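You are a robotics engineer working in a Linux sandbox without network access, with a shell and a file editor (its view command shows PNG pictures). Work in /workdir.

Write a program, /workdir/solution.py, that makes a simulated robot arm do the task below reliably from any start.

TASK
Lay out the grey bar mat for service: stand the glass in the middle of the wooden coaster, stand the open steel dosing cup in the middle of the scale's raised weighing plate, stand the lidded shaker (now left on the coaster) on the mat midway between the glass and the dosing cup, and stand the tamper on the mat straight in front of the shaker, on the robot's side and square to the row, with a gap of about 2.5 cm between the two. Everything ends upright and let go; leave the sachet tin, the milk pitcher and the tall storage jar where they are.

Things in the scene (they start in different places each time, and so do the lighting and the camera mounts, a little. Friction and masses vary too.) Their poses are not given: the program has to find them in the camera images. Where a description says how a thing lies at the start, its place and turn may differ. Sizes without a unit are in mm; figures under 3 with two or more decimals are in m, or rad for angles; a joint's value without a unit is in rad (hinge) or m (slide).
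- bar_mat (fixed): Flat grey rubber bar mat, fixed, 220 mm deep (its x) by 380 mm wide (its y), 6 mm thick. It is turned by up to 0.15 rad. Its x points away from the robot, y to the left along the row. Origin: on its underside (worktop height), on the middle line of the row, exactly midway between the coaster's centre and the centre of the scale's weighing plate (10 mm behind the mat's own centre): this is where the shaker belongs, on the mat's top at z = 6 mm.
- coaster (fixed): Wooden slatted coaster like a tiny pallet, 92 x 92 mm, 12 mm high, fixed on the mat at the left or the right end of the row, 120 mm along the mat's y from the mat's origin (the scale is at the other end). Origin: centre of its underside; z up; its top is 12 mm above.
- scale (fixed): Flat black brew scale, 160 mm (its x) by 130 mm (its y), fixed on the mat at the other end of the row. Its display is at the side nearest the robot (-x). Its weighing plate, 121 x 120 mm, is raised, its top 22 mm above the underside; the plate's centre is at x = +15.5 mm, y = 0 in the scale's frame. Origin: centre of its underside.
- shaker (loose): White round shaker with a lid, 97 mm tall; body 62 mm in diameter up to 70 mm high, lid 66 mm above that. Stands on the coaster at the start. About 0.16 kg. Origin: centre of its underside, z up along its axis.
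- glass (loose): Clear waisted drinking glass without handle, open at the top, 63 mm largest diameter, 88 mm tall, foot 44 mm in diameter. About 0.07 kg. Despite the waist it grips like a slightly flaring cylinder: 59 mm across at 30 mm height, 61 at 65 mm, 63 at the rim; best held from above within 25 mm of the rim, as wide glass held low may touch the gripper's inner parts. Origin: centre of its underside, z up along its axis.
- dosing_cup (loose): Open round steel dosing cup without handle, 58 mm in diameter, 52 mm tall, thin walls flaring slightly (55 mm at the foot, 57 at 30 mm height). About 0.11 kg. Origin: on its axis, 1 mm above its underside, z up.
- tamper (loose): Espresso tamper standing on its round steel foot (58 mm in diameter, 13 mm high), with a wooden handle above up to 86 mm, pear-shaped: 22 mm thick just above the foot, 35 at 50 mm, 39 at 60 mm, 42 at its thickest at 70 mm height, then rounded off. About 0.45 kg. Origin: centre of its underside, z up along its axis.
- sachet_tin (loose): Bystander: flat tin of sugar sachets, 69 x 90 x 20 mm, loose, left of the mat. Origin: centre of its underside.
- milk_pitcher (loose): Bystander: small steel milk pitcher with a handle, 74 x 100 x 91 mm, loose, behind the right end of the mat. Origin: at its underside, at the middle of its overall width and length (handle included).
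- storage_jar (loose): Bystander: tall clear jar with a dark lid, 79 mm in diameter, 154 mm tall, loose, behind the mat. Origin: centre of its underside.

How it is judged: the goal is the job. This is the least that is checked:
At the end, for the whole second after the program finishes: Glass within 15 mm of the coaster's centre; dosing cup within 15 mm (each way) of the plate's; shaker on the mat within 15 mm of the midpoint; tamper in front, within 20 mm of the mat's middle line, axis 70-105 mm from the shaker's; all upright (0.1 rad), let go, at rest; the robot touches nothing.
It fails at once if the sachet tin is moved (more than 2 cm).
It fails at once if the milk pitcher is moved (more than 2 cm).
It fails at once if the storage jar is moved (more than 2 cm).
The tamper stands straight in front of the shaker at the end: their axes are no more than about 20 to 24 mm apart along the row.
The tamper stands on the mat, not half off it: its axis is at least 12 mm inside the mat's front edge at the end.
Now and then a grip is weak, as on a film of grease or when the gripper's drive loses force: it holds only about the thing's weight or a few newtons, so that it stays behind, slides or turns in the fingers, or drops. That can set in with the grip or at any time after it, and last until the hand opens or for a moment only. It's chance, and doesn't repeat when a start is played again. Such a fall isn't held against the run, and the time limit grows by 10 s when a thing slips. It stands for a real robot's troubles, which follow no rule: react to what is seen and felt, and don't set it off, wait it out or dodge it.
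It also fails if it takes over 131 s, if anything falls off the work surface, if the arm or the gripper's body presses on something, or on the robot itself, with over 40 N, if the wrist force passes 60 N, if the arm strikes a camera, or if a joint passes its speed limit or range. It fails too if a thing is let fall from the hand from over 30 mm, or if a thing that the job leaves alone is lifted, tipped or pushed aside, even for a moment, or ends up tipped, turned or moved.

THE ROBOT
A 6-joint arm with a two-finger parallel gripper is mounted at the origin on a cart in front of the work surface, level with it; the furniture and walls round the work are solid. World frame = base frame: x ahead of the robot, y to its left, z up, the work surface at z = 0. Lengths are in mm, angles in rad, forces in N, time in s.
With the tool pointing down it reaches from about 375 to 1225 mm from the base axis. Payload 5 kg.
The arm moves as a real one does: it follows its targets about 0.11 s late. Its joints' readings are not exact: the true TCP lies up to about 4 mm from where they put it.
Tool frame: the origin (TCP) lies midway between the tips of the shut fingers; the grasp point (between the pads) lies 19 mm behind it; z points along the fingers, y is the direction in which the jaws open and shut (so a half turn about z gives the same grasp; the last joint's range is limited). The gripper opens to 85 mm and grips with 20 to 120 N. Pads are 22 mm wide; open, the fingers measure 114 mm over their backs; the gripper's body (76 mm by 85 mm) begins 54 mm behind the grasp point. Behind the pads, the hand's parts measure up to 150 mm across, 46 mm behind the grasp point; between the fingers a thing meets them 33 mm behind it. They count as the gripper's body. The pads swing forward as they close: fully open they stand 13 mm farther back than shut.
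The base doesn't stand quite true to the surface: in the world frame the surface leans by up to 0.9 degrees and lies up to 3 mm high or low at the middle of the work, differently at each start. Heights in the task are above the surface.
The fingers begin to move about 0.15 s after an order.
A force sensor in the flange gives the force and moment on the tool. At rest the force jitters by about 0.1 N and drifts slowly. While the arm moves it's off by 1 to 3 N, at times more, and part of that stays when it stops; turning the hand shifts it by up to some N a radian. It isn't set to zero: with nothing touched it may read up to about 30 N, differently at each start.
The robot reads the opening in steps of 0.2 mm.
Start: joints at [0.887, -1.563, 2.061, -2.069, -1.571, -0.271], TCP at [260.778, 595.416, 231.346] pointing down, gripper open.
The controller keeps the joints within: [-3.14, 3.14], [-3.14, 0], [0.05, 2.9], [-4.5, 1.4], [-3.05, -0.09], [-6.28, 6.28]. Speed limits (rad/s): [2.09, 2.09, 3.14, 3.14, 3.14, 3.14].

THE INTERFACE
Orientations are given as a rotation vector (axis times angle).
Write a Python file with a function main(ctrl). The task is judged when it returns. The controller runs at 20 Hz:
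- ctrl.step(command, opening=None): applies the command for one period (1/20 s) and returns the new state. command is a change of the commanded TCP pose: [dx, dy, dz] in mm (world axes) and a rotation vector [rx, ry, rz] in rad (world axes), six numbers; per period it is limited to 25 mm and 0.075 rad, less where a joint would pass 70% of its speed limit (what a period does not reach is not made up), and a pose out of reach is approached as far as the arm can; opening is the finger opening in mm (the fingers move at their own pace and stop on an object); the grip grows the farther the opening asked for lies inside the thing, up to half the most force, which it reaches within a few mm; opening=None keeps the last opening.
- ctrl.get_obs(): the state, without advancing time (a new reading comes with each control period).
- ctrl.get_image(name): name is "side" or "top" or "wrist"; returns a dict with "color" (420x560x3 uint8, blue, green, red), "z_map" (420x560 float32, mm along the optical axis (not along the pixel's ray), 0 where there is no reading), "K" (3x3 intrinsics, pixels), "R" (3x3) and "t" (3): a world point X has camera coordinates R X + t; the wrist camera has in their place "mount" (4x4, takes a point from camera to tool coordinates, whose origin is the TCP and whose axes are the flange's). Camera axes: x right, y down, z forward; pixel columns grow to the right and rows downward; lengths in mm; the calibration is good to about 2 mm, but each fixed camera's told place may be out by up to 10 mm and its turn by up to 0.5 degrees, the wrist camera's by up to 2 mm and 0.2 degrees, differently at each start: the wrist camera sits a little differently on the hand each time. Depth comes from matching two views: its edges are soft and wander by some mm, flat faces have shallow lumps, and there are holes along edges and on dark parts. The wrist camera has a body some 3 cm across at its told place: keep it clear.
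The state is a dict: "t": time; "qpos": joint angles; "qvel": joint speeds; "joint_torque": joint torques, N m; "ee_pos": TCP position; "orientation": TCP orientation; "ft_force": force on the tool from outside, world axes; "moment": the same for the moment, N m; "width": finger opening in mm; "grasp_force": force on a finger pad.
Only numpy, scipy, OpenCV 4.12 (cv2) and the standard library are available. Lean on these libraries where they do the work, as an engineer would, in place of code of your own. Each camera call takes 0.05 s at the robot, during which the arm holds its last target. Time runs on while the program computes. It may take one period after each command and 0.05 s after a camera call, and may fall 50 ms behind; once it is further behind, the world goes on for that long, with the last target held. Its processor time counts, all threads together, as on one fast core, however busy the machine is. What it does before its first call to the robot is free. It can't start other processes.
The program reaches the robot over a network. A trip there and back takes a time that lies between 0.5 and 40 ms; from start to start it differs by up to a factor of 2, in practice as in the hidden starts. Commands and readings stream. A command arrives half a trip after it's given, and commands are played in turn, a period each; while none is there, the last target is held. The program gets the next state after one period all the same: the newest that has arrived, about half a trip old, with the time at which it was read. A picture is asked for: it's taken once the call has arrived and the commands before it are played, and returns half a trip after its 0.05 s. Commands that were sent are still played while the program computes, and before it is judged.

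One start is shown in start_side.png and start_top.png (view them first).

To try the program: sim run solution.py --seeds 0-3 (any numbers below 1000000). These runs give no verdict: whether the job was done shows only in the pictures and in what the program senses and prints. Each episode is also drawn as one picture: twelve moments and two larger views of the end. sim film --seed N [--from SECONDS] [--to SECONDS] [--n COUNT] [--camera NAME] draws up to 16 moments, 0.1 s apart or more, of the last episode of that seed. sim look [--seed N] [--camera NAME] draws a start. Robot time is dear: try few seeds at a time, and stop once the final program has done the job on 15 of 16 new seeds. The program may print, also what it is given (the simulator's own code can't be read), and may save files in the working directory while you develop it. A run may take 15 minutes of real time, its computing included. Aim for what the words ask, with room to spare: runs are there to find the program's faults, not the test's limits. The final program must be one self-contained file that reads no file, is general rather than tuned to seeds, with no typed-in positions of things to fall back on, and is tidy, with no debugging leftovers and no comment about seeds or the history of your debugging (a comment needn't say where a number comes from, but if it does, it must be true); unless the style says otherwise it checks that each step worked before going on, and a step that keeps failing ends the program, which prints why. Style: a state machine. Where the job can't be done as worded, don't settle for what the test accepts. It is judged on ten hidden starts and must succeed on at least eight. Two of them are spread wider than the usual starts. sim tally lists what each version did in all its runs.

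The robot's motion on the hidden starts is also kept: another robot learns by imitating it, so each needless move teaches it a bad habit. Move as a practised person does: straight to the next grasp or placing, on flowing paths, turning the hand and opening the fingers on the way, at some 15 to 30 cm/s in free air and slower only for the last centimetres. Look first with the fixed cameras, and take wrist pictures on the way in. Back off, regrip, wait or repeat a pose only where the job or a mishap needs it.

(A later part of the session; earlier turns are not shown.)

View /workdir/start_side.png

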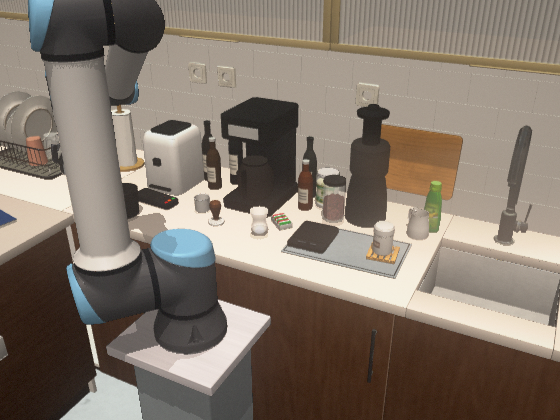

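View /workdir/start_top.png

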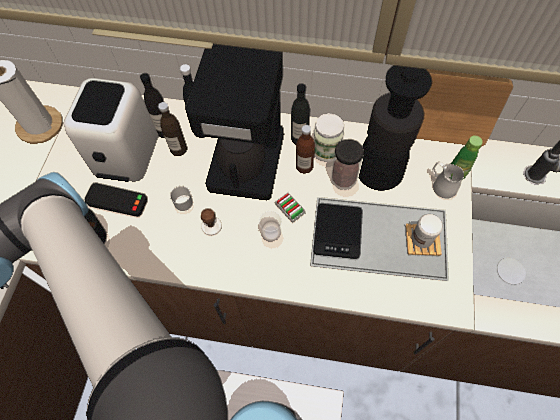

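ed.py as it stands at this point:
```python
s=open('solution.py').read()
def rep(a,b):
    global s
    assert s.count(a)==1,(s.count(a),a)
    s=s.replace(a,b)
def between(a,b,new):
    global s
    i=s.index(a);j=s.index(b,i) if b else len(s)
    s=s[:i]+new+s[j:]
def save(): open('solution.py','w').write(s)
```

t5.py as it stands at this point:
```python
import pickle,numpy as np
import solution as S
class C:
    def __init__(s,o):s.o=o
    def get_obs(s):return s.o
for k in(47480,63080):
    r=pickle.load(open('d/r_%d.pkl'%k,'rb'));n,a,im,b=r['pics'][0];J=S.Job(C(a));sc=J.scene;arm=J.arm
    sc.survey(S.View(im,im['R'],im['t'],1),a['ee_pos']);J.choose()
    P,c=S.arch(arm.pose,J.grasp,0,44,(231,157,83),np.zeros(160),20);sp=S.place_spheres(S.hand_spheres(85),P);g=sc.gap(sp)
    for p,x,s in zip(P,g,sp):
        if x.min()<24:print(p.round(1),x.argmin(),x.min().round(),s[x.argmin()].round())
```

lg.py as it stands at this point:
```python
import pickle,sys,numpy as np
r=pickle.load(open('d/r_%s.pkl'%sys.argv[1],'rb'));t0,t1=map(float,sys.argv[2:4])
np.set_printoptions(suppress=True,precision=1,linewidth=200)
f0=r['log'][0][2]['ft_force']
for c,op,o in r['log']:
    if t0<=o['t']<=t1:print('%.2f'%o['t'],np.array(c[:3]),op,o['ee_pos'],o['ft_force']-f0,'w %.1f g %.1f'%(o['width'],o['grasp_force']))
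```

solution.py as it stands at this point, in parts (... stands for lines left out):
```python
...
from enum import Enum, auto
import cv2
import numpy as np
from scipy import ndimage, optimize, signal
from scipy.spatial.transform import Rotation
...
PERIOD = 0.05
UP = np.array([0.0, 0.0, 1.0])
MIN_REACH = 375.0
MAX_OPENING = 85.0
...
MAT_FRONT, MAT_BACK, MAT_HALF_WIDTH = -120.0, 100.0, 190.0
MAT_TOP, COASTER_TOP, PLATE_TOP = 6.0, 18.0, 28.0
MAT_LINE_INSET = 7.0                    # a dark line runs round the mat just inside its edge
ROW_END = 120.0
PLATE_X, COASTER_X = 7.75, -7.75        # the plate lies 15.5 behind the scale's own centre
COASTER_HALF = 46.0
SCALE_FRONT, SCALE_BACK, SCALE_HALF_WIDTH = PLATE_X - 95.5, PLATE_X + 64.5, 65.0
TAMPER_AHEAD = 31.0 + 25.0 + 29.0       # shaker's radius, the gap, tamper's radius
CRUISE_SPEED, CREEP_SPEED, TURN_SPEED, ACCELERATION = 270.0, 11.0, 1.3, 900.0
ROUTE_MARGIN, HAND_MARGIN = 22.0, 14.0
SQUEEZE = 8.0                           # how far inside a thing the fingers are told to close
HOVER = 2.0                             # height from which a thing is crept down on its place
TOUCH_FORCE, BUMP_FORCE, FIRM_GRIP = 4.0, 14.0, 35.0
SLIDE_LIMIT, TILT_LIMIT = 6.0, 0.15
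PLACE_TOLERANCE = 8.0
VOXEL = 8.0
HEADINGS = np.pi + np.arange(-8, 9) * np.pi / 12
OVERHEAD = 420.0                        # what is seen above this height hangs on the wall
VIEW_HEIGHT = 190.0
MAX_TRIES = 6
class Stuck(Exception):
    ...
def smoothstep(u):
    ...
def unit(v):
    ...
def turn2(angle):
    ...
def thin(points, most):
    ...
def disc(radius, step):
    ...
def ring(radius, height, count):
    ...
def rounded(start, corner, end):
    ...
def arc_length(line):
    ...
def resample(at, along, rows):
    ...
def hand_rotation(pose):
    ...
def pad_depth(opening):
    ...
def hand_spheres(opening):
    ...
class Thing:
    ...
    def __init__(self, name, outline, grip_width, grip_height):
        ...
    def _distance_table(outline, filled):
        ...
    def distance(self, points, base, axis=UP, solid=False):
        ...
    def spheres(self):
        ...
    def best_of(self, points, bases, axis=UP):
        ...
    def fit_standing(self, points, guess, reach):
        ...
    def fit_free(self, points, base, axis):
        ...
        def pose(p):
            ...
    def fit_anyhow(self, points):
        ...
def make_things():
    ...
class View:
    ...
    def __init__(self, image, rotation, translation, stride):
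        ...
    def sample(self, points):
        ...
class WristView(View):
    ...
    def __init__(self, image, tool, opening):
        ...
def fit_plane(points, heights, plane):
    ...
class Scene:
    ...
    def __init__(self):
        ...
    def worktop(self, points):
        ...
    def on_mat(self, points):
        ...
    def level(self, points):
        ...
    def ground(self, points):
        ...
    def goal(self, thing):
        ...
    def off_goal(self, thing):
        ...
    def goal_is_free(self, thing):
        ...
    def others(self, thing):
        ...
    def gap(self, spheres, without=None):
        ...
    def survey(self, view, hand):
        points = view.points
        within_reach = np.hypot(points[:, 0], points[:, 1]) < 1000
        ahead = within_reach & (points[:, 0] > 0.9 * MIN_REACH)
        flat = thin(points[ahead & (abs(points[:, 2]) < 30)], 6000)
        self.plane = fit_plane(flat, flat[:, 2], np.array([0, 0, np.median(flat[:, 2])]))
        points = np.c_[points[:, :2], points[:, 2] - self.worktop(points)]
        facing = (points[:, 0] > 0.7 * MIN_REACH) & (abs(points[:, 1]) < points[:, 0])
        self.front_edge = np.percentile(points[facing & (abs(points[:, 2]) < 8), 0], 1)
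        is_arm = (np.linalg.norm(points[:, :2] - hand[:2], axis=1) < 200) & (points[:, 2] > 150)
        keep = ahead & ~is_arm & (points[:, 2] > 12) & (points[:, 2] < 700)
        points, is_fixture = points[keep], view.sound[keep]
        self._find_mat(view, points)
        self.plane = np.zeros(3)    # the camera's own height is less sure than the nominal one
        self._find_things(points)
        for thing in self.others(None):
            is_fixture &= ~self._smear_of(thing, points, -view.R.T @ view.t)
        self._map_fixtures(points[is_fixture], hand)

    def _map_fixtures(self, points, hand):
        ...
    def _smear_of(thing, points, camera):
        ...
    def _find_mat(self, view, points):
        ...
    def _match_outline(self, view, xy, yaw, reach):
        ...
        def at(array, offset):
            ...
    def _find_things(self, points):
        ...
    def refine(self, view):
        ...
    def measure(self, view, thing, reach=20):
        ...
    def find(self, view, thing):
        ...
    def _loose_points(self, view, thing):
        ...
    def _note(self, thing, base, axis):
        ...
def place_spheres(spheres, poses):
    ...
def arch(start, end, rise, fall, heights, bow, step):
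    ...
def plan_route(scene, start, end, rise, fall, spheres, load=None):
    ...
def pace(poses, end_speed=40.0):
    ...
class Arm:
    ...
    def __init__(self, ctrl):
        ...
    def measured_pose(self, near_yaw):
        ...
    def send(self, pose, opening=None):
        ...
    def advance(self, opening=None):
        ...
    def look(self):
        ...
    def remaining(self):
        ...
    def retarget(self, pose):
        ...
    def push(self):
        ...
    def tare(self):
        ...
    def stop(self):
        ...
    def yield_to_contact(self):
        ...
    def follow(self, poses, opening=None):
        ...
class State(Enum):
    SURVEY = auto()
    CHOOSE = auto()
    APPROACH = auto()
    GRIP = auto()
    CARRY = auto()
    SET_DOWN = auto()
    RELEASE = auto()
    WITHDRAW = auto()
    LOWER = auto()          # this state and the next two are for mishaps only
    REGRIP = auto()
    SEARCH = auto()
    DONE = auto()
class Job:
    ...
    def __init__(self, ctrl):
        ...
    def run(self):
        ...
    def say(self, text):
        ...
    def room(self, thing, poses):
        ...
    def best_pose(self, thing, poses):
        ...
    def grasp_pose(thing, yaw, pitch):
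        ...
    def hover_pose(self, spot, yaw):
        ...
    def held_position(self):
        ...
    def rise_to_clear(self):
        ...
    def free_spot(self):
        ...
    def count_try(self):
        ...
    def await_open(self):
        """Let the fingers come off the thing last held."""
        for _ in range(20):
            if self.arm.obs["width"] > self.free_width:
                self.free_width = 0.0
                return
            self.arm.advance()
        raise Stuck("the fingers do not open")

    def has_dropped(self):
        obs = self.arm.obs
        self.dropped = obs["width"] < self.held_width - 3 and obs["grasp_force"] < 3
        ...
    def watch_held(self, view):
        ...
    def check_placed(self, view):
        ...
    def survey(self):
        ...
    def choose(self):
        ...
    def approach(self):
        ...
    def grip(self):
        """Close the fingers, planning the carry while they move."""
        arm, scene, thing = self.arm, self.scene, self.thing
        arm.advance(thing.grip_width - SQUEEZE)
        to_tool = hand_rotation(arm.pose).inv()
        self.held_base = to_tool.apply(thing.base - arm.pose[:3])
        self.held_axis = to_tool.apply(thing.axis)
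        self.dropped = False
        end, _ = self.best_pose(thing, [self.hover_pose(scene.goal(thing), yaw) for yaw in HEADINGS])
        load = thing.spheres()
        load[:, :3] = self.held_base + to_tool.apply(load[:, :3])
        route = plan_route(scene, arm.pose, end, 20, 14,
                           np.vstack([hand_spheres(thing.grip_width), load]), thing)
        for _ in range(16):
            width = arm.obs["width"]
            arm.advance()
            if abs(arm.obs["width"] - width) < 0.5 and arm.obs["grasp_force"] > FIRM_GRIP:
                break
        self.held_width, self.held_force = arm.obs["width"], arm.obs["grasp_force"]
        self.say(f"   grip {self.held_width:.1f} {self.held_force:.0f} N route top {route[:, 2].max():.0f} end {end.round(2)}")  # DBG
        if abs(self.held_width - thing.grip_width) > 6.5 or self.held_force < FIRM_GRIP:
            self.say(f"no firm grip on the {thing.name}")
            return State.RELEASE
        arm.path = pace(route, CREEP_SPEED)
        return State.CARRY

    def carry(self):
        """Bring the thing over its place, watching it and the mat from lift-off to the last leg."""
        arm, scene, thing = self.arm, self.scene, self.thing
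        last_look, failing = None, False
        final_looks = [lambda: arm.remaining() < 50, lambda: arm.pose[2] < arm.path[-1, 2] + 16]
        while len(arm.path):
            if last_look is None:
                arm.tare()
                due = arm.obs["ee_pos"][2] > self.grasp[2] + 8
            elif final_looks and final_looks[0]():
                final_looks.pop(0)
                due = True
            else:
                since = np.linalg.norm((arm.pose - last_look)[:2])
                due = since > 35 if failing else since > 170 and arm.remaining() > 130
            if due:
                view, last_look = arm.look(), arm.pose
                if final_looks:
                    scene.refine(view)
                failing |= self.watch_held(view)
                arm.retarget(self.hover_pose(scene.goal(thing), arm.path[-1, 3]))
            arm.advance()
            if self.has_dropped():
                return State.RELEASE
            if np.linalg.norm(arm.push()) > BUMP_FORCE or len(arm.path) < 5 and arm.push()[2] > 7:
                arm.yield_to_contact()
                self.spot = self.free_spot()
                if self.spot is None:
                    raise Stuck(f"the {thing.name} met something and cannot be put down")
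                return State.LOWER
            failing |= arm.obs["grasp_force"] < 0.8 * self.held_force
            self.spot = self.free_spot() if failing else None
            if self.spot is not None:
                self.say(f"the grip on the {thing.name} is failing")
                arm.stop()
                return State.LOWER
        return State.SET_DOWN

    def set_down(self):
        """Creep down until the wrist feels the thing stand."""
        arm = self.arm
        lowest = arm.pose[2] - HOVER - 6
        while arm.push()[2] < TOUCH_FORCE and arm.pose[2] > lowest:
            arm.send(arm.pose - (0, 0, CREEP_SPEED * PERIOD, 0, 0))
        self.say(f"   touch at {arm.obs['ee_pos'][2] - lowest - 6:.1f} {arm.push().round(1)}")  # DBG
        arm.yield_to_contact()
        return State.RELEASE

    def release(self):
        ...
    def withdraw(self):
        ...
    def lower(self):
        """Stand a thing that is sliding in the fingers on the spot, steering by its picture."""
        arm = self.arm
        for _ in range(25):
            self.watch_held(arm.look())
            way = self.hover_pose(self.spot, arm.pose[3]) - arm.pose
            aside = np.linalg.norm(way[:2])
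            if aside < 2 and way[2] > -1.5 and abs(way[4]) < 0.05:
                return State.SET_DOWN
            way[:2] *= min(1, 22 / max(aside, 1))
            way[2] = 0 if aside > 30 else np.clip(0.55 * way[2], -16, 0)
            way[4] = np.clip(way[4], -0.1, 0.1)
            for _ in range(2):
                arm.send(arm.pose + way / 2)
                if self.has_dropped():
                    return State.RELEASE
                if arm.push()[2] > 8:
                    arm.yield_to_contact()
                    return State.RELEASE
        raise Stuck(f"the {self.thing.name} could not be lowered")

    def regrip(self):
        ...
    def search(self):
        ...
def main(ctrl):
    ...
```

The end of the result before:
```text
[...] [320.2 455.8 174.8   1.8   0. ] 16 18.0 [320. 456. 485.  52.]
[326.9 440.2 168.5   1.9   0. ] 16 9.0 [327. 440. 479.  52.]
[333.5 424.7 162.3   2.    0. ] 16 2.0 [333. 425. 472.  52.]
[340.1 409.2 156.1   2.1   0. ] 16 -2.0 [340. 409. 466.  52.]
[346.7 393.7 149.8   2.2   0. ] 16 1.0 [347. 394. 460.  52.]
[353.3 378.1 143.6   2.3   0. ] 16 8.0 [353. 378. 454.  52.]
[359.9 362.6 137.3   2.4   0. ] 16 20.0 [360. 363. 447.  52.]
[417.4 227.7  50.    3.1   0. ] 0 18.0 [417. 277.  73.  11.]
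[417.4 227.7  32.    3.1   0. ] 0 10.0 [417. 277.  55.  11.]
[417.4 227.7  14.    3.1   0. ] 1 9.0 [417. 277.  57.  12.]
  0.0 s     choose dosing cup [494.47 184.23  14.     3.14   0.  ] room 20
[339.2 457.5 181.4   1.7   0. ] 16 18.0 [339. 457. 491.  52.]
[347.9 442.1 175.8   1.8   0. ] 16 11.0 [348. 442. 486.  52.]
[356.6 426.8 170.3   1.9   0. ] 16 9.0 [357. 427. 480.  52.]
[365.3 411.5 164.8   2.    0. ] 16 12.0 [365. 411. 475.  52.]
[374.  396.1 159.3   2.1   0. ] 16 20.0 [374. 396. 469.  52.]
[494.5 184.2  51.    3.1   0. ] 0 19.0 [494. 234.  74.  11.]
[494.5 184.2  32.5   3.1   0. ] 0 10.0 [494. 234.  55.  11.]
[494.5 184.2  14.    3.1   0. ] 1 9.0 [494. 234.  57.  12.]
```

```bash
cd /workdir; python3 - <<'E'
from ed import *
rep("""        is_arm = (np.linalg.norm(points[:, :2] - hand[:2], axis=1) < 200) & (points[:, 2] > 150)
""","""        under_arm = np.clip(points[:, :2] @ hand[:2] / (hand[:2] @ hand[:2]), 0, 1)[:, None] * hand[:2]
        is_arm = (np.linalg.norm(points[:, :2] - under_arm, axis=1) < 250) & (points[:, 2] > 150)
""")
save()
E
python3 t5.py; sh go.sh 7-12 | grep -v "held\|seen, \|choose"
```

```text
  0.0 s     choose dosing cup [417.39 227.68  14.     3.14   0.  ] room 54
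[417.4 227.7  50.    3.1   0. ] 0 18.0 [417. 277.  73.  11.]
[417.4 227.7  32.    3.1   0. ] 0 10.0 [417. 277.  55.  11.]
[417.4 227.7  14.    3.1   0. ] 1 9.0 [417. 277.  57.  12.]
  0.0 s     choose dosing cup [494.47 184.23  14.     3.14   0.  ] room 20
[494.5 184.2  51.    3.1   0. ] 0 19.0 [494. 234.  74.  11.]
[494.5 184.2  32.5   3.1   0. ] 0 10.0 [494. 234.  55.  11.]
[494.5 184.2  14.    3.1   0. ] 1 9.0 [494. 234.  57.  12.]
seed 7: ran (30.17 s, 0.58 s of it while the program computed)
  peaks (forces smoothed over 0.04 s; joint_speed as a share of its limit): {'wrist_N': 15.63, 'joint_speed': 0.55}
  printed:
      3.3 s     grip 56.4 62 N route top 81 end [ 552.06 -116.04   47.16    3.14    0.  ]
      5.4 s     touch at -0.1 [-1.  3. 11.]
      6.2 s  the dosing cup stands 0.4 mm from its place
      8.0 s     grip 61.9 65 N route top 114 end [ 543.41 -234.59   65.22    3.14    0.  ]
      9.7 s     touch at -1.1 [-2.   1.5 14.9]
     10.5 s  the shaker stands 0.4 mm from its place
     13.6 s     grip 59.9 65 N route top 103 end [ 535.25 -353.63   64.46    3.14    0.  ]
     14.0 s  the grip on the glass is failing
     15.5 s     touch at -5.0 [-0.7  0.5 -0.4]
     16.5 s     grip 59.9 65 N route top 103 end [ 535.25 -353.63   64.82    3.14   -0.  ]
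     20.6 s     touch at 1.2 [-0.4  1.1 12.2]
     21.4 s  the glass stands 0.6 mm from its place
     24.7 s     grip 38.6 59 N route top 111 end [ 456.4  -234.52   51.86    3.14    0.  ]
     27.7 s     touch at -0.3 [-0.   0.2  5.4]
     28.8 s  the tamper stands 1.9 mm from its place
     28.8 s  the mat is laid out
    rec 35888
seed 8: ran (23.65 s, 0.28 s of it while the program computed)
  peaks (forces smoothed over 0.04 s; joint_speed as a share of its limit): {'wrist_N': 22.91, 'joint_speed': 0.59}
  printed:
      3.1 s     grip 56.4 62 N route top 86 end [ 531.87 -160.14   48.67    3.14    0.  ]
      6.0 s     touch at -0.4 [-2.8  2.3 18.1]
      6.7 s  the dosing cup stands 0.4 mm from its place
      8.5 s     grip 62.2 63 N route top 116 end [515.66 -43.6   67.5    3.14   0.  ]
     10.3 s     touch at -1.6 [-1.6  1.4 14.2]
     11.2 s  the shaker stands 1.2 mm from its place
     13.3 s     grip 60.6 63 N route top 102 end [497.58  77.3   67.48   3.14   0.  ]
     15.3 s     touch at 0.6 [ 0.6  1.7 11. ]
     16.1 s  the glass stands 2.1 mm from its place
     18.2 s     grip 38.6 59 N route top 93 end [431.25 -48.28  54.51   3.14   0.  ]
     21.2 s     touch at -0.5 [-3.1  1.6 19.4]
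     22.3 s  the tamper stands 0.7 mm from its place
     22.3 s  the mat is laid out
    rec 32620
seed 9: ran (29.17 s, 0.28 s of it while the program computed)
  peaks (forces smoothed over 0.04 s; joint_speed as a share of its limit): {'wrist_N': 20.19, 'joint_speed': 0.58}
  printed:
      3.2 s     grip 56.4 62 N route top 82 end [ 550.64 -243.02   46.83    3.14    0.  ]
      3.6 s  the grip on the dosing cup is failing
      4.7 s     touch at 1.8 [ 0.2 -0.7  5.1]
      5.6 s     grip 56.4 62 N route top 84 end [ 550.56 -242.03   48.54    3.14   -0.  ]
      8.4 s     touch at 0.2 [-3.5  3.  16.5]
      9.2 s  the dosing cup stands 1.6 mm from its place
     11.0 s     grip 61.9 65 N route top 115 end [ 533.54 -120.5    66.74    3.14    0.  ]
     11.2 s  the grip on the shaker is failing
     12.2 s     touch at -4.8 [0.5 0.7 0. ]
     13.1 s     grip 62.2 65 N route top 115 end [ 533.55 -120.5    66.74    3.14   -0.  ]
     14.8 s     touch at -0.8 [-4.1  2.3 16.9]
     15.7 s  the shaker stands 1.9 mm from its place
     18.1 s     grip 60.4 64 N route top 102 end [516.77  -1.96  66.22   3.14   0.  ]
     20.4 s     touch at 0.9 [-1.7  2.9 15.1]
     21.2 s  the glass stands 2.2 mm from its place
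     23.6 s     grip 38.6 59 N route top 93 end [ 450.35 -127.67   54.79    3.14    0.  ]
     26.8 s     touch at 1.0 [-2.2  0.4  7.8]
     27.9 s  the tamper stands 1.4 mm from its place
     27.9 s  the mat is laid out
    rec 63130
seed 10: ran (25.89 s, 0.36 s of it while the program computed)
  peaks (forces smoothed over 0.04 s; joint_speed as a share of its limit): {'wrist_N': 17.4, 'joint_speed': 0.58}
  printed:
      2.8 s     grip 56.4 63 N route top 84 end [ 559.23 -127.89   48.15    3.14    0.  ]
      6.0 s     touch at -0.1 [0.5 2.9 9.8]
      6.8 s  the dosing cup stands 0.6 mm from its place
      8.6 s     grip 61.7 64 N route top 115 end [ 542.94 -250.91   65.82    3.14    0.  ]
     10.2 s     touch at -0.4 [-1.4  1.9 14.4]
     11.0 s  the shaker stands 0.9 mm from its place
     13.1 s     grip 60.4 64 N route top 104 end [ 523.36 -367.5    66.65    3.14    0.  ]
     15.9 s     touch at 0.5 [ 0.2  1.4 10. ]
     16.7 s  the glass stands 1.6 mm from its place
     20.2 s     grip 38.9 59 N route top 112 end [ 457.57 -240.4    54.94    3.14    0.  ]
     23.4 s     touch at 0.2 [-1.   2.5  9.5]
     24.5 s  the tamper stands 0.8 mm from its place
     24.5 s  the mat is laid out
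    rec 35670
seed 11: ran (27.24 s, 0.28 s of it while the program computed)
  peaks (forces smoothed over 0.04 s; joint_speed as a share of its limit): {'wrist_N': 29.93, 'joint_speed': 0.54}
  printed:
      3.2 s     grip 56.2 61 N route top 80 end [ 480.68 -271.33   45.03    3.14    0.  ]
      6.0 s     touch at 0.2 [-2.4  5.1 18.7]
      6.8 s  the dosing cup stands 0.3 mm from its place
      8.6 s     grip 62.2 65 N route top 111 end [ 490.74 -151.56   63.07    3.14    0.  ]
     10.2 s     touch at -1.0 [-2.4  2.3 17. ]
     11.1 s  the shaker stands 1.1 mm from its place
     13.6 s     grip 60.2 64 N route top 98 end [500.64 -30.22  62.35   3.14   0.  ]
     15.9 s     touch at 1.4 [-2.8  1.7 17.5]
     16.7 s  the glass stands 0.9 mm from its place
     18.8 s     grip 38.6 58 N route top 87 end [ 405.88 -137.66   49.32    3.14    0.  ]
     19.1 s     touch at 1.7 [-2.4 -1.4  6.3]
     20.1 s     grip 38.6 58 N route top 87 end [ 405.89 -137.66   49.32    3.14   -0.  ]
     20.4 s     touch at 1.7 [-2.5 -0.8  7. ]
     21.4 s     grip 38.6 58 N route top 87 end [ 405.9  -137.66   49.32    3.14   -0.  ]
     21.7 s     touch at 1.7 [-2.3 -1.1  7. ]
     22.6 s     grip 38.6 58 N route top 87 end [ 405.92 -137.66   49.32    3.14   -0.  ]
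     23.0 s     touch at 1.7 [-3.1 -2.5  8.1]
     23.9 s     grip 38.6 58 N route top 87 end [ 405.93 -137.66   49.32    3.14   -0.  ]
     24.3 s     touch at 1.7 [-2.9 -2.2  8. ]
     25.2 s     grip 38.6 58 N route top 87 end [ 405.95 -137.66   49.32    3.14   -0.  ]
     25.6 s     touch at 1.7 [-2.6 -0.9  8. ]
    stopped: the tamper could not be placed in 6 tries
    rec 58529
seed 12: stopped at 32.90 s: the program stopped with an error, or used up its computing time (32.9 s, 0.77 s of it while the program computed)
  peaks (forces smoothed over 0.04 s; joint_speed as a share of its limit): {'wrist_N': 32.58, 'joint_speed': 0.56}
  printed:
    Traceback (most recent call last):
      File "/workdir/dbg.py", line 1113, in main
        pickle.dump(rec,open('d/r_%d.pkl'%k,'wb'))
        ~~~~~~~~~~~^^^^^^^^^^^^^^^^^^^^^^^^^^^^^^^
    OSError: [Errno 27] File too large
      2.9 s     grip 56.4 62 N route top 88 end [ 492.39 -210.59   51.43    3.14    0.  ]
      3.4 s  the grip on the dosing cup is failing
      4.9 s     touch at 2.8 [-6.9 -0.7 28.6]
      5.9 s     grip 56.4 62 N route top 86 end [ 4.9118e+02 -2.1059e+02  5.0540e+01  3.1400e+00  5.0000e-02]
      9.1 s     touch at 0.1 [-2.   4.7 17.3]
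      9.9 s  the dosing cup stands 0.9 mm from its place
     11.6 s     grip 62.4 63 N route top 116 end [490.15 -92.06  68.15   3.14   0.  ]
     12.0 s     touch at 1.9 [ 0.2 -1.5  5.2]
     12.9 s     grip 62.4 63 N route top 116 end [490.18 -92.06  68.15   3.14  -0.  ]
     14.6 s     touch at -1.6 [-3.3  2.6 15.9]
     15.5 s  the shaker stands 1.3 mm from its place
     17.9 s     grip 59.9 65 N route top 103 end [482.81  28.91  67.91   3.14   0.  ]
     18.1 s  the grip on the glass is failing
     19.1 s     touch at -4.9 [-0.3 -0.   0. ]
     20.1 s     grip 59.9 65 N route top 103 end [482.81  28.91  67.91   3.14  -0.  ]
     22.3 s     touch at 1.4 [-3.9  1.8 19.9]
     23.1 s  the glass stands 1.3 mm from its place
     25.1 s     grip 38.9 58 N route top 183 end [405.66 -90.98  55.41   3.14   0.  ]
     25.6 s     touch at 1.9 [ 1.3 -0.9  8.5]
     26.5 s     grip 38.9 59 N route top 183 end [405.67 -90.98  55.41   3.14  -0.  ]
     27.0 s     touch at 1.9 [ 1.  -1.8  7.1]
     27.9 s     grip 38.9 59 N route top 183 end [405.68 -90.98  55.41   3.14  -0.  ]
     28.4 s     touch at 1.9 [ 1.6 -1.6  7.5]
     29.3 s     grip 38.9 59 N route top 183 end [405.69 -90.98  55.41   3.14  -0.  ]
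     29.7 s     touch at 1.9 [ 1.5 -1.9  7.3]
     30.7 s     grip 38.9 59 N route top 183 end [405.7  -90.98  55.41   3.14  -0.  ]
     31.1 s     touch at 1.9 [ 1.8 -1.5  7.6]
     32.0 s     grip 38.9 59 N route top 183 end [405.71 -90.98  55.41   3.14  -0.  ]
     32.5 s     touch at 1.9 [ 1.4 -0.9  6.1]
    stopped: the tamper could not be placed in 6 tries
    rec 70778
seed 7 drawn, picture: /workdir/pics/film_22_7.png
seed 8 drawn, picture: /workdir/pics/film_22_8.png
seed 9 drawn, picture: /workdir/pics/film_22_9.png
seed 10 drawn, picture: /workdir/pics/film_22_10.png
seed 11 drawn, picture: /workdir/pics/film_22_11.png
seed 12 drawn, picture: /workdir/pics/film_22_12.png
6 run
```

```bash
cd /workdir; python3 lg.py 35888 13.55 15.0;echo; python3 lg.py 63130 3.2 4.8; echo; python3 lg.py 63130 11 11.8; rm d/r_70778.pkl; sim film --seed 12 --from 2.9 --to 5.9 --n 16 --camera wrist
```

```text
13.59 [0. 0. 0.] None [548.3 388.1  52.3] [-2.6 -0.5  5.1] w 59.9 g 64.9
13.64 [0.  0.  1.8] None [548.3 388.1  52.3] [-2.5 -0.   3.6] w 59.9 g 65.0
13.69 [0.  0.  2.7] None [548.  388.   52.6] [-3.4 -0.5 -1.3] w 59.9 g 64.6
13.74 [0.  0.  5.4] None [547.8 388.   53.9] [-3.1 -0.7 -1.9] w 59.9 g 64.6
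13.79 [0.  0.  7.7] None [547.7 387.9  56.7] [-2.7 -0.2 -1.3] w 59.9 g 64.6
13.84 [-0.  -1.2  7.9] None [547.6 387.8  61.6] [-3.8 -0.1 -2.6] w 59.9 g 64.6
13.89 [-0.1 -7.9  8.2] None [547.7 387.4  68.2] [-3.9  1.7 -2.9] w 59.9 g 64.3
14.01 [ -0.2 -14.1   6.1] None [548.2 381.   82.8] [-3.2  2.5 -0.7] w 60.8 g 12.0
14.06 [ 0.  0. -6.] None [548.  375.6  86.3] [-4.1 -0.4  0.6] w 60.8 g 11.1
14.17 [ 0.5 11.  -8. ] None [547.8 366.7  86.8] [-4.1 -4.   1.1] w 60.8 g 11.1
14.22 [ 0.5 11.  -8. ] None [548.  368.9  83.9] [-4.7 -3.1  2.2] w 60.8 g 11.0
14.33 [ 0.1  1.7 -4.4] None [548.4 382.9  72.6] [-3.7  0.4 -1.3] w 60.8 g 11.0
14.38 [ 0.1  1.7 -4.4] None [548.5 385.8  69.5] [-3.1  0.5 -0.4] w 60.8 g 11.0
14.50 [-0.1  0.1 -2. ] None [548.5 389.3  62.4] [-3.7 -0.3 -1.1] w 60.8 g 11.0
14.55 [-0.1  0.1 -2. ] None [548.5 389.8  60.9] [-3.   0.1 -0.4] w 60.8 g 11.0
14.66 [ 0.1  0.  -0.8] None [548.4 390.1  57.8] [-3.8  0.1 -1.1] w 60.8 g 11.0
14.71 [ 0.1  0.  -0.8] None [548.5 390.1  57. ] [-3.4 -0.6 -0.3] w 60.8 g 11.0
14.82 [ 0.   0.  -0.5] None [548.7 390.2  55.7] [-3.2 -0.6  0. ] w 60.8 g 11.0
14.88 [ 0.   0.  -0.5] None [548.7 390.2  55.3] [-3.1 -0.6  0.1] w 60.8 g 11.0
14.93 [ 0.   0.  -0.5] None [548.8 390.3  54.9] [-3.1 -0.3  0.1] w 60.8 g 11.0
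14.97 [ 0.   0.  -0.5] None [548.8 390.3  54.4] [-3.1 -0.8 -0.2] w 60.8 g 11.0

3.21 [0. 0. 0.] None [461.5 175.1  15.3] [-3.4  2.7  8.9] w 56.4 g 61.8
3.26 [0.  0.  1.8] None [461.5 175.1  15.3] [-2.   3.1  6. ] w 56.4 g 62.0
3.31 [0.  0.  2.8] None [461.2 175.1  15.6] [-2.2  2.5 -2.8] w 56.4 g 63.7
3.36 [0.  0.  5.5] None [460.9 175.   17. ] [-2.9  1.7 -2.1] w 56.4 g 63.6
3.41 [-0.  -0.   7.8] None [460.7 175.   19.9] [-2.   1.8 -2.9] w 56.4 g 63.6
3.46 [-0.4 -1.2  8. ] None [460.7 175.   24.8] [-2.9  2.  -3.6] w 56.6 g 49.8
3.51 [-2.4 -7.9  8.6] None [460.6 174.5  31.5] [-2.8  4.2 -1.8] w 56.6 g 42.6
3.62 [ -3.9 -14.    6.9] None [459.2 167.8  46.3] [-1.6  5.6 -1.4] w 56.6 g 41.4
3.67 [ 0.   0.  -6.7] None [457.6 162.5  50.2] [-3.3  1.7 -0.1] w 56.6 g 41.3
3.79 [ 3.5 10.4 -8. ] None [455.  153.6  50.4] [-3.4 -1.4 -0.9] w 56.6 g 41.3
3.84 [ 3.5 10.4 -8. ] None [455.9 155.8  47.5] [-3.5 -0.6  0.7] w 56.6 g 41.3
3.95 [ 0.4  1.2 -4.6] None [460.2 168.5  36.8] [-2.2  3.5 -2.1] w 56.6 g 41.3
4.00 [ 0.4  1.2 -4.6] None [461.1 171.4  33.4] [-1.5  3.7 -1.1] w 56.6 g 41.3
4.12 [-0.1 -0.1 -2.1] None [461.9 174.6  25.9] [-2.6  2.8 -2.7] w 56.6 g 41.3
4.17 [-0.1 -0.1 -2.1] None [462.1 174.9  24.3] [-2.6  2.2 -0.9] w 56.6 g 41.3
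4.28 [-0.1  0.2 -1. ] None [462.1 174.9  20.9] [-2.6  2.5 -1.1] w 56.6 g 41.3
4.33 [-0.1  0.2 -1. ] None [462.1 175.   20.1] [-2.7  2.6 -0.6] w 56.6 g 41.3
4.45 [ 0.  -0.  -1.5] None [462.  175.2  18.6] [-2.6  2.7 -1. ] w 56.6 g 41.3
4.50 [ 0.  -0.  -1.5] None [462.  175.3  17.9] [-2.8  2.7 -0.7] w 56.6 g 41.3
4.61 [ 0.   0.  -0.6] None [462.  175.2  15.8] [-2.4  2.3 -0.9] w 56.6 g 41.3
4.66 [ 0.   0.  -0.6] None [462.  175.2  15.3] [-3.2  2.2  1.3] w 56.6 g 41.5
4.71 [ 0.   0.  -0.6] None [462.2 175.2  14.9] [-2.5  1.9  4.2] w 56.6 g 41.1
4.76 [-0.1  0.4  1.4] None [462.3 175.2  14.5] [-2.   1.5  4.1] w 56.6 g 40.9

11.02 [0. 0. 0.] None [524.   11.7  76.3] [-3.3  2.3  9.4] w 61.9 g 64.7
11.07 [0.  0.  1.8] None [524.   11.7  76.4] [-2.9  2.3  7.4] w 61.9 g 64.5
11.12 [0.  0.  2.7] None [523.7  11.8  76.7] [-2.9  2.4 -1.8] w 61.9 g 65.4
11.17 [0.  0.  5.4] None [523.3  11.9  77.8] [-2.9  2.4 -2.2] w 61.9 g 65.4
11.22 [ 0.  -0.   7.6] None [523.1  12.   80.6] [-2.2  2.1 -3.4] w 62.8 g 26.2
11.27 [ 0.   0.  -9.5] None [523.1  12.   85.2] [-3.1  2.9  0.1] w 63.3 g 8.7
11.38 [ 0.5  1.  -0.9] None [523.8  11.8  85.6] [-2.3  1.1 -0. ] w 63.5 g 5.7
11.43 [ 0.5  1.  -0.9] None [523.7  12.2  84.3] [-2.4  1.3  0.1] w 63.5 g 6.1
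11.54 [ 0.   0.  -0.5] None [524.2  13.5  82.4] [-2.3  1.5  0.3] w 63.5 g 6.2
11.59 [ 0.   0.  -0.5] None [524.3  13.7  82. ] [-2.8  1.4  0.2] w 63.5 g 6.2
11.64 [ 0.   0.  -0.5] None [524.4  13.8  81.6] [-2.8  1.5  0.3] w 63.5 g 6.3
11.69 [ 0.   0.  -0.5] None [524.4  13.8  81.1] [-2.7  1.6  0.2] w 63.5 g 6.3
11.74 [ 0.   0.  -0.5] None [524.4  13.8  80.6] [-2.7  1.5 -0.1] w 63.5 g 6.4
11.79 [ 0.   0.  -0.5] None [524.4  13.8  80. ] [-2.8  2.1  0.2] w 63.5 g 6.1
picture: /workdir/pics/part_2_12.png
```

View /workdir/pics/part_2_12.png

```bash
cd /workdir; cat > t6.py <<'E'
import pickle,glob,numpy as np
for f in sorted(glob.glob('d/r_*.pkl')):
    r=pickle.load(open(f,'rb'));L=r['log'];g=np.array([o['grasp_force'] for c,op,o in L]);out=[]
    i=0
    while i<len(g):
        if g[i]>0:
            j=i
            while j<len(g) and g[j]>0:j+=1
            if j-i>5:out.append('%.0f/%.0f'%(g[i+2],g[i+2:j-1].min()))
            i=j
        i+=1
    print(f,out)
E
python3 t6.py
```

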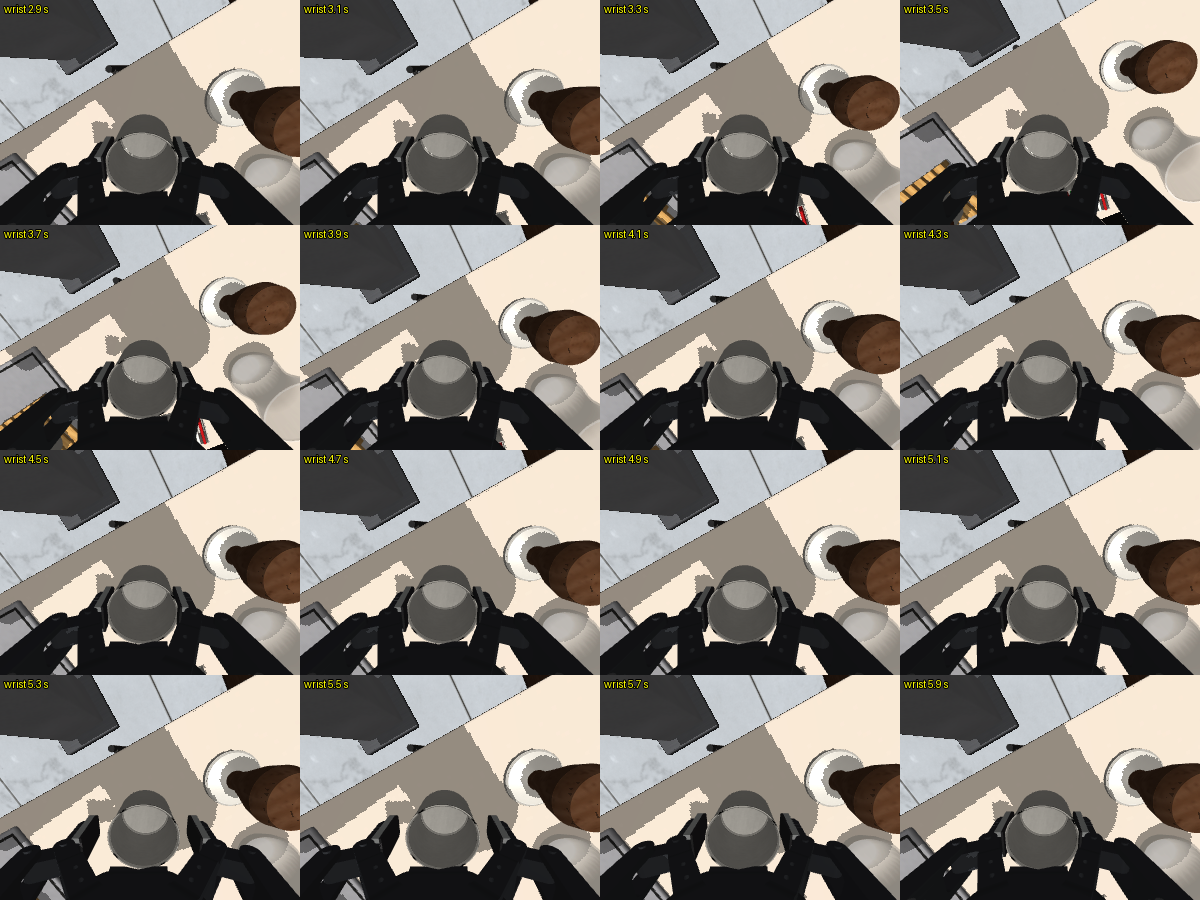

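```text
d/r_32620.pkl ['62/62', '63/63', '63/63', '59/59']
d/r_35126.pkl ['62/62', '63/63', '63/63', '59/59']
d/r_35670.pkl ['63/63', '64/64', '64/64', '59/59']
d/r_35888.pkl ['62/62', '65/65', '65/8', '65/65', '59/59']
d/r_38416.pkl ['64/5']
d/r_42055.pkl ['63/63', '63/63', '63/63', '59/59']
d/r_43163.pkl ['64/64', '63/63', '64/64', '59/59']
d/r_47480.pkl ['62/62', '63/56', '64/64', '59/59', '59/59', '59/59']
d/r_58529.pkl ['61/61', '65/65', '64/64', '58/58', '58/58', '58/58', '58/58', '58/58', '58/58']
d/r_63080.pkl ['62/62', '65/65', '65/65', '59/10']
d/r_63130.pkl ['62/41', '62/62', '65/6', '65/65', '64/64', '59/59']
d/r_88118.pkl ['64/64', '62/62', '64/64', '59/59']
```

```bash
cd /workdir; python3 - <<'E'
from ed import *
rep("""            if last_look is None:
                arm.tare()
                due""","""            if last_look is None:
                due""")
rep("""            arm.advance()
            if self.has_dropped():
                return State.RELEASE
""","""            arm.advance()
            if last_look is None:
                arm.tare()          # the force changes as the hand takes up the weight
            if self.has_dropped():
                return State.RELEASE
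""")
rep("lambda: arm.pose[2] < arm.path[-1, 2] + 16]","lambda: len(arm.path) < 9]")
rep("""        lowest = arm.pose[2] - HOVER - 6
""","""        lowest = arm.pose[2] - HOVER - (6 if arm.obs["grasp_force"] > FIRM_GRIP else 0)
""")
rep('''"""Creep down until the wrist feels the thing stand."""''','''"""Creep down until the wrist feels the thing stand; through a weak grip it feels nothing."""''')
save()
E
cat > tail.py <<'E'

_main=main
def main(ctrl):
    import pickle,traceback
    rec={'log':[],'pics':[]};st={'n':0,'grips':0,'on':False,'op':85,'done':set()}
    def fake(o):
        return dict(o,grasp_force=o['grasp_force']*.3) if st['on']=='weak' else o
    class P:
        def get_obs(s): return fake(ctrl.get_obs())
        def step(s,c,opening=None):
            if opening is not None:
                if opening<60: st['grips']+=1;st['n']=0
                else: st['on']=False
            st['n']+=1
            f=FAULT.get(st['grips'])
            if f and st['n']==f[1] and ctrl.get_obs()['grasp_force']>30:
                st['on']=f[0];print('INJECT',f,ctrl.get_obs()['ee_pos'].round());st['w']=ctrl.get_obs()['width']
            op=opening
            if st['on']=='drop':
                k=st['n']-f[1]
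                op=st['w']+5 if k<4 else st['w']-7
            o=ctrl.step(c,op);rec['log'].append((c,opening,o));return fake(o)
        def get_image(s,n):
            a=ctrl.get_obs();im=ctrl.get_image(n);rec['pics'].append((n,a,im,ctrl.get_obs()));return im
    try: _main(P())
    except Exception: print(traceback.format_exc())
    k=int(abs(rec['pics'][0][2]['t'][0])*1000);print('rec',k)
    rec['pics']=rec['pics'][:1]+rec['pics'][1:][-20:]
    pickle.dump(rec,open('d/r_%d.pkl'%k,'wb'))
E
cat > go.sh <<'E'
(cat solution.py; echo "FAULT=${2:-{\}}"; cat tail.py) > dbg.py; sim run dbg.py --seeds $1
E
sh go.sh 11 "{1:('weak',36),3:('weak',18),5:('weak',28),7:('weak',44)}" | grep -v "held\|seen, "; sh go.sh 10 "{1:('drop',26),3:('drop',14),5:('drop',34),7:('drop',36)}" | grep -v "held\|seen, "
```

```text
seed 11: ran (30.5 s, 0.24 s of it while the program computed)
  peaks (forces smoothed over 0.04 s; joint_speed as a share of its limit): {'wrist_N': 31.45, 'joint_speed': 0.54}
  printed:
      0.0 s     choose dosing cup [387.67 159.08  14.     2.62   0.  ] room 15
      3.2 s     grip 56.2 61 N route top 80 end [ 480.67 -271.37   44.81    3.14    0.  ]
    INJECT ('weak', 36) [419. -96.  72.]
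      4.7 s  the grip on the dosing cup is failing
      6.9 s     grip 56.4 62 N route top 76 end [ 482.17 -271.58   43.79    3.14   -0.  ]
      8.6 s     touch at 0.2 [-3.9  4.4 20.6]
      8.7 s     choose shaker [494.53 -37.31  73.61   3.14   0.  ] room 65
      9.4 s  the dosing cup stands 0.9 mm from its place
     11.1 s     grip 62.2 65 N route top 111 end [ 490.73 -151.6    63.07    3.14    0.  ]
    INJECT ('weak', 18) [493. -57. 108.]
     11.7 s  the grip on the shaker is failing
     12.8 s     touch at -5.0 [ 0.4 -0.1 -0.2]
     13.7 s     grip 62.2 63 N route top 94 end [ 491.57 -152.73   62.79    3.14    0.  ]
     13.9 s  the grip on the shaker is failing
     14.6 s     touch at -5.0 [ 0.3 -1.   0.4]
     14.7 s     choose glass [546.53 287.69  41.93   3.14   0.  ] room 53
     15.4 s  the shaker stands 0.7 mm from its place
     17.9 s     grip 60.2 64 N route top 98 end [501.18 -29.83  62.37   3.14   0.  ]
    INJECT ('weak', 28) [529. 153.  92.]
     18.9 s  the grip on the glass is failing
     20.0 s     touch at -5.0 [0.2 0.1 0.4]
     21.0 s     grip 60.2 64 N route top 95 end [501.18 -29.83  61.6    3.14   0.  ]
     22.6 s     touch at 0.8 [-3.1  1.5 18.5]
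     22.7 s     choose tamper [406.53 255.69  39.54   3.14   0.  ] room 66
     23.4 s  the glass stands 0.9 mm from its place
     25.5 s     grip 38.6 58 N route top 88 end [ 405.99 -140.24   49.37    3.14    0.  ]
    INJECT ('weak', 44) [ 405. -121.   80.]
     27.5 s  the grip on the tamper is failing
     28.1 s     touch at -5.1 [0.5 0.5 0.7]
     29.2 s  the tamper stands 2.2 mm from its place
     29.2 s  the mat is laid out
    rec 58529
seed 11 drawn, picture: /workdir/pics/film_23_11.png
1 run
seed 10: ran (34.14 s, 0.26 s of it while the program computed)
  peaks (forces smoothed over 0.04 s; joint_speed as a share of its limit): {'wrist_N': 16.58, 'joint_speed': 0.58}
  printed:
      0.0 s     choose dosing cup [446.16 405.32  14.     3.14   0.  ] room 54
      2.8 s     grip 56.4 63 N route top 84 end [ 559.11 -127.9    48.12    3.14    0.  ]
    INJECT ('drop', 26) [473. 279.  71.]
      4.0 s  the grip on the dosing cup is failing
      4.3 s  the dosing cup has slipped out of the hand
      5.6 s     grip 56.2 62 N route top 82 end [ 559.11 -127.9    47.62    3.14    0.  ]
      8.1 s     touch at -0.1 [-2.6  1.9 13.6]
      8.2 s     choose shaker [ 523.61 -359.9    77.74    3.14    0.  ] room 65
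      8.9 s  the dosing cup stands 0.5 mm from its place
     10.6 s     grip 61.7 64 N route top 115 end [ 542.8  -250.86   65.88    3.14    0.  ]
    INJECT ('drop', 14) [ 529. -362.   85.]
     11.0 s  the grip on the shaker is failing
     11.4 s  the shaker has slipped out of the hand
     12.7 s     grip 62.2 64 N route top 114 end [ 542.46 -249.31   64.66    3.14    0.  ]
     14.2 s     touch at -0.6 [-1.4  1.5 10.3]
     14.3 s     choose glass [445.61  65.1   49.44   3.14   0.  ] room 70
     15.1 s  the shaker stands 1.2 mm from its place
     17.1 s     grip 60.4 63 N route top 112 end [ 522.39 -365.85   66.59    3.14    0.  ]
     17.3 s  the grip on the glass is failing
     18.0 s     touch at -5.0 [ 0.3 -0.4  0.5]
     18.9 s     grip 60.4 63 N route top 112 end [ 522.39 -365.85   66.59    3.14    0.  ]
     21.7 s     touch at 0.5 [-0.3  1.5  9.9]
     21.8 s     choose tamper [551.61 322.1   48.38   3.14   0.  ] room 56
     22.5 s  the glass stands 1.8 mm from its place
     26.0 s     grip 38.9 59 N route top 112 end [ 457.88 -240.9    55.      3.14    0.  ]
     27.0 s  the grip on the tamper is failing
    INJECT ('drop', 36) [509. 145.  57.]
     28.2 s     touch at -4.0 [ 0.5 -0.7  4.2]
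     29.1 s     grip 38.9 59 N route top 112 end [ 457.88 -240.9    54.9     3.14    0.  ]
     31.8 s     touch at -0.3 [-0.9  2.4 12.3]
     32.8 s  the tamper stands 0.8 mm from its place
     32.8 s  the mat is laid out
    rec 35670
seed 10 drawn, picture: /workdir/pics/film_24_10.png
1 run
```

View /workdir/pics/film_24_10.png

```bash
cd /workdir; python3 - <<'E'
from ed import *
rep("np.clip(0.55 * way[2], -16, 0)","np.clip(0.55 * way[2], -34, 0)")
save()
E
sh go.sh 13-20 > o1.txt;  grep -v "held\|seen, \|touch at\|grip [0-9]\|drawn" o1.txt | awk '!/choose/ || $NF<20'
```

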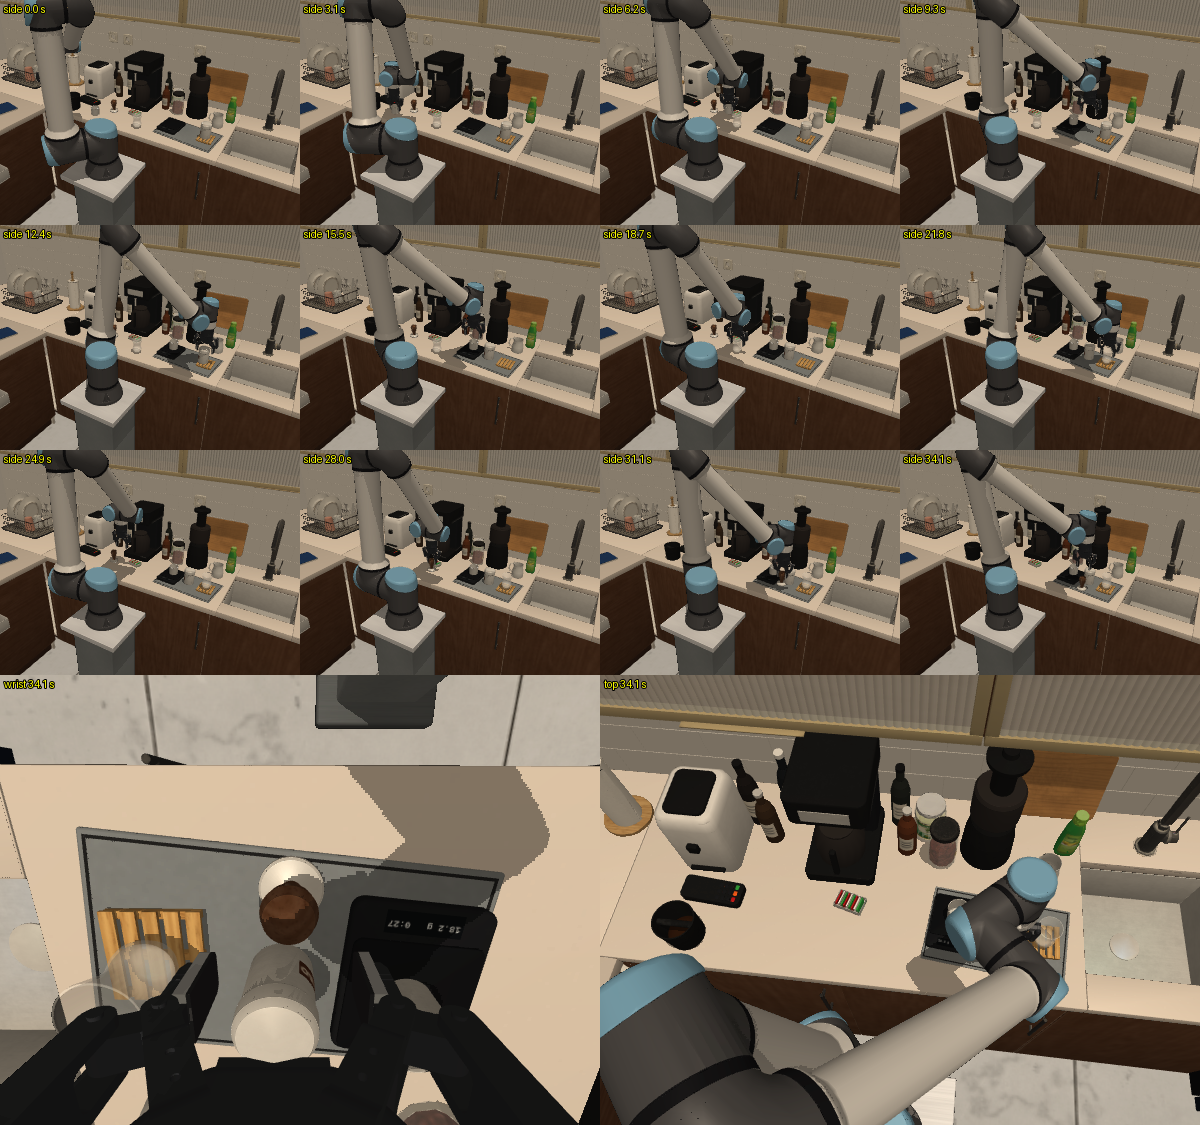

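```text
seed 13: ran (26.72 s, 0.48 s of it while the program computed)
  peaks (forces smoothed over 0.04 s; joint_speed as a share of its limit): {'wrist_N': 21.19, 'joint_speed': 0.52}
  printed:
      7.0 s  the dosing cup stands 0.6 mm from its place
     10.6 s     choose glass [465.67 271.22  49.99   3.14   0.  ] room 16
     11.3 s  the shaker stands 1.4 mm from its place
     18.7 s  the glass stands 2.4 mm from its place
     25.4 s  the tamper stands 0.8 mm from its place
     25.4 s  the mat is laid out
    rec 59996
seed 14: ran (24.77 s, 0.58 s of it while the program computed)
  peaks (forces smoothed over 0.04 s; joint_speed as a share of its limit): {'wrist_N': 14.61, 'joint_speed': 0.64}
  printed:
      0.0 s     choose dosing cup [412.41 357.96  14.     2.88   0.  ] room 16
      7.6 s  the dosing cup stands 0.4 mm from its place
     11.8 s  the shaker stands 1.0 mm from its place
     18.0 s  the glass stands 1.8 mm from its place
     23.4 s  the tamper stands 2.3 mm from its place
     23.4 s  the mat is laid out
    rec 39751
seed 15: ran (25.12 s, 0.33 s of it while the program computed)
  peaks (forces smoothed over 0.04 s; joint_speed as a share of its limit): {'wrist_N': 18.66, 'joint_speed': 0.58}
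  printed:
      0.0 s     choose dosing cup [480.97 170.22  14.     3.14   0.  ] room 14
      7.1 s  the dosing cup stands 1.4 mm from its place
     11.3 s  the shaker stands 1.4 mm from its place
     17.3 s  the glass stands 0.8 mm from its place
     23.8 s  the tamper stands 1.7 mm from its place
     23.8 s  the mat is laid out
    rec 59927
seed 16: ran (26.6 s, 0.3 s of it while the program computed)
  peaks (forces smoothed over 0.04 s; joint_speed as a share of its limit): {'wrist_N': 17.36, 'joint_speed': 0.54}
  printed:
      6.7 s  the dosing cup stands 0.1 mm from its place
     10.8 s  the shaker stands 1.6 mm from its place
     17.4 s  the glass stands 1.0 mm from its place
     25.3 s  the tamper stands 1.9 mm from its place
     25.3 s  the mat is laid out
    rec 62344
seed 17: ran (28.5 s, 0.3 s of it while the program computed)
  peaks (forces smoothed over 0.04 s; joint_speed as a share of its limit): {'wrist_N': 16.83, 'joint_speed': 0.62}
  printed:
      7.0 s  the dosing cup stands 0.2 mm from its place
     11.4 s  the shaker stands 0.3 mm from its place
     14.7 s  the grip on the glass is failing
     20.1 s  the glass stands 0.9 mm from its place
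     27.1 s  the tamper stands 1.4 mm from its place
     27.1 s  the mat is laid out
    rec 33433
seed 18: ran (24.9 s, 0.23 s of it while the program computed)
  peaks (forces smoothed over 0.04 s; joint_speed as a share of its limit): {'wrist_N': 19.16, 'joint_speed': 0.58}
  printed:
      6.9 s  the dosing cup stands 0.8 mm from its place
     11.4 s  the shaker stands 0.3 mm from its place
     17.2 s  the glass stands 0.4 mm from its place
     23.6 s  the tamper stands 2.0 mm from its place
     23.6 s  the mat is laid out
    rec 52640
seed 19: ran (24.12 s, 0.38 s of it while the program computed)
  peaks (forces smoothed over 0.04 s; joint_speed as a share of its limit): {'wrist_N': 16.83, 'joint_speed': 0.56}
  printed:
      7.4 s  the dosing cup stands 0.5 mm from its place
     11.7 s  the shaker stands 0.4 mm from its place
     17.8 s  the glass stands 0.9 mm from its place
     22.8 s  the tamper stands 1.6 mm from its place
     22.8 s  the mat is laid out
    rec 46210
seed 20: ran (28.85 s, 0.28 s of it while the program computed)
  peaks (forces smoothed over 0.04 s; joint_speed as a share of its limit): {'wrist_N': 16.18, 'joint_speed': 0.53}
  printed:
      3.7 s  the grip on the dosing cup is failing
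      9.4 s  the dosing cup stands 1.2 mm from its place
     13.7 s  the shaker stands 1.9 mm from its place
     20.6 s  the glass stands 1.7 mm from its place
     27.6 s  the tamper stands 2.1 mm from its place
     27.6 s  the mat is laid out
    rec 46417
8 run
```

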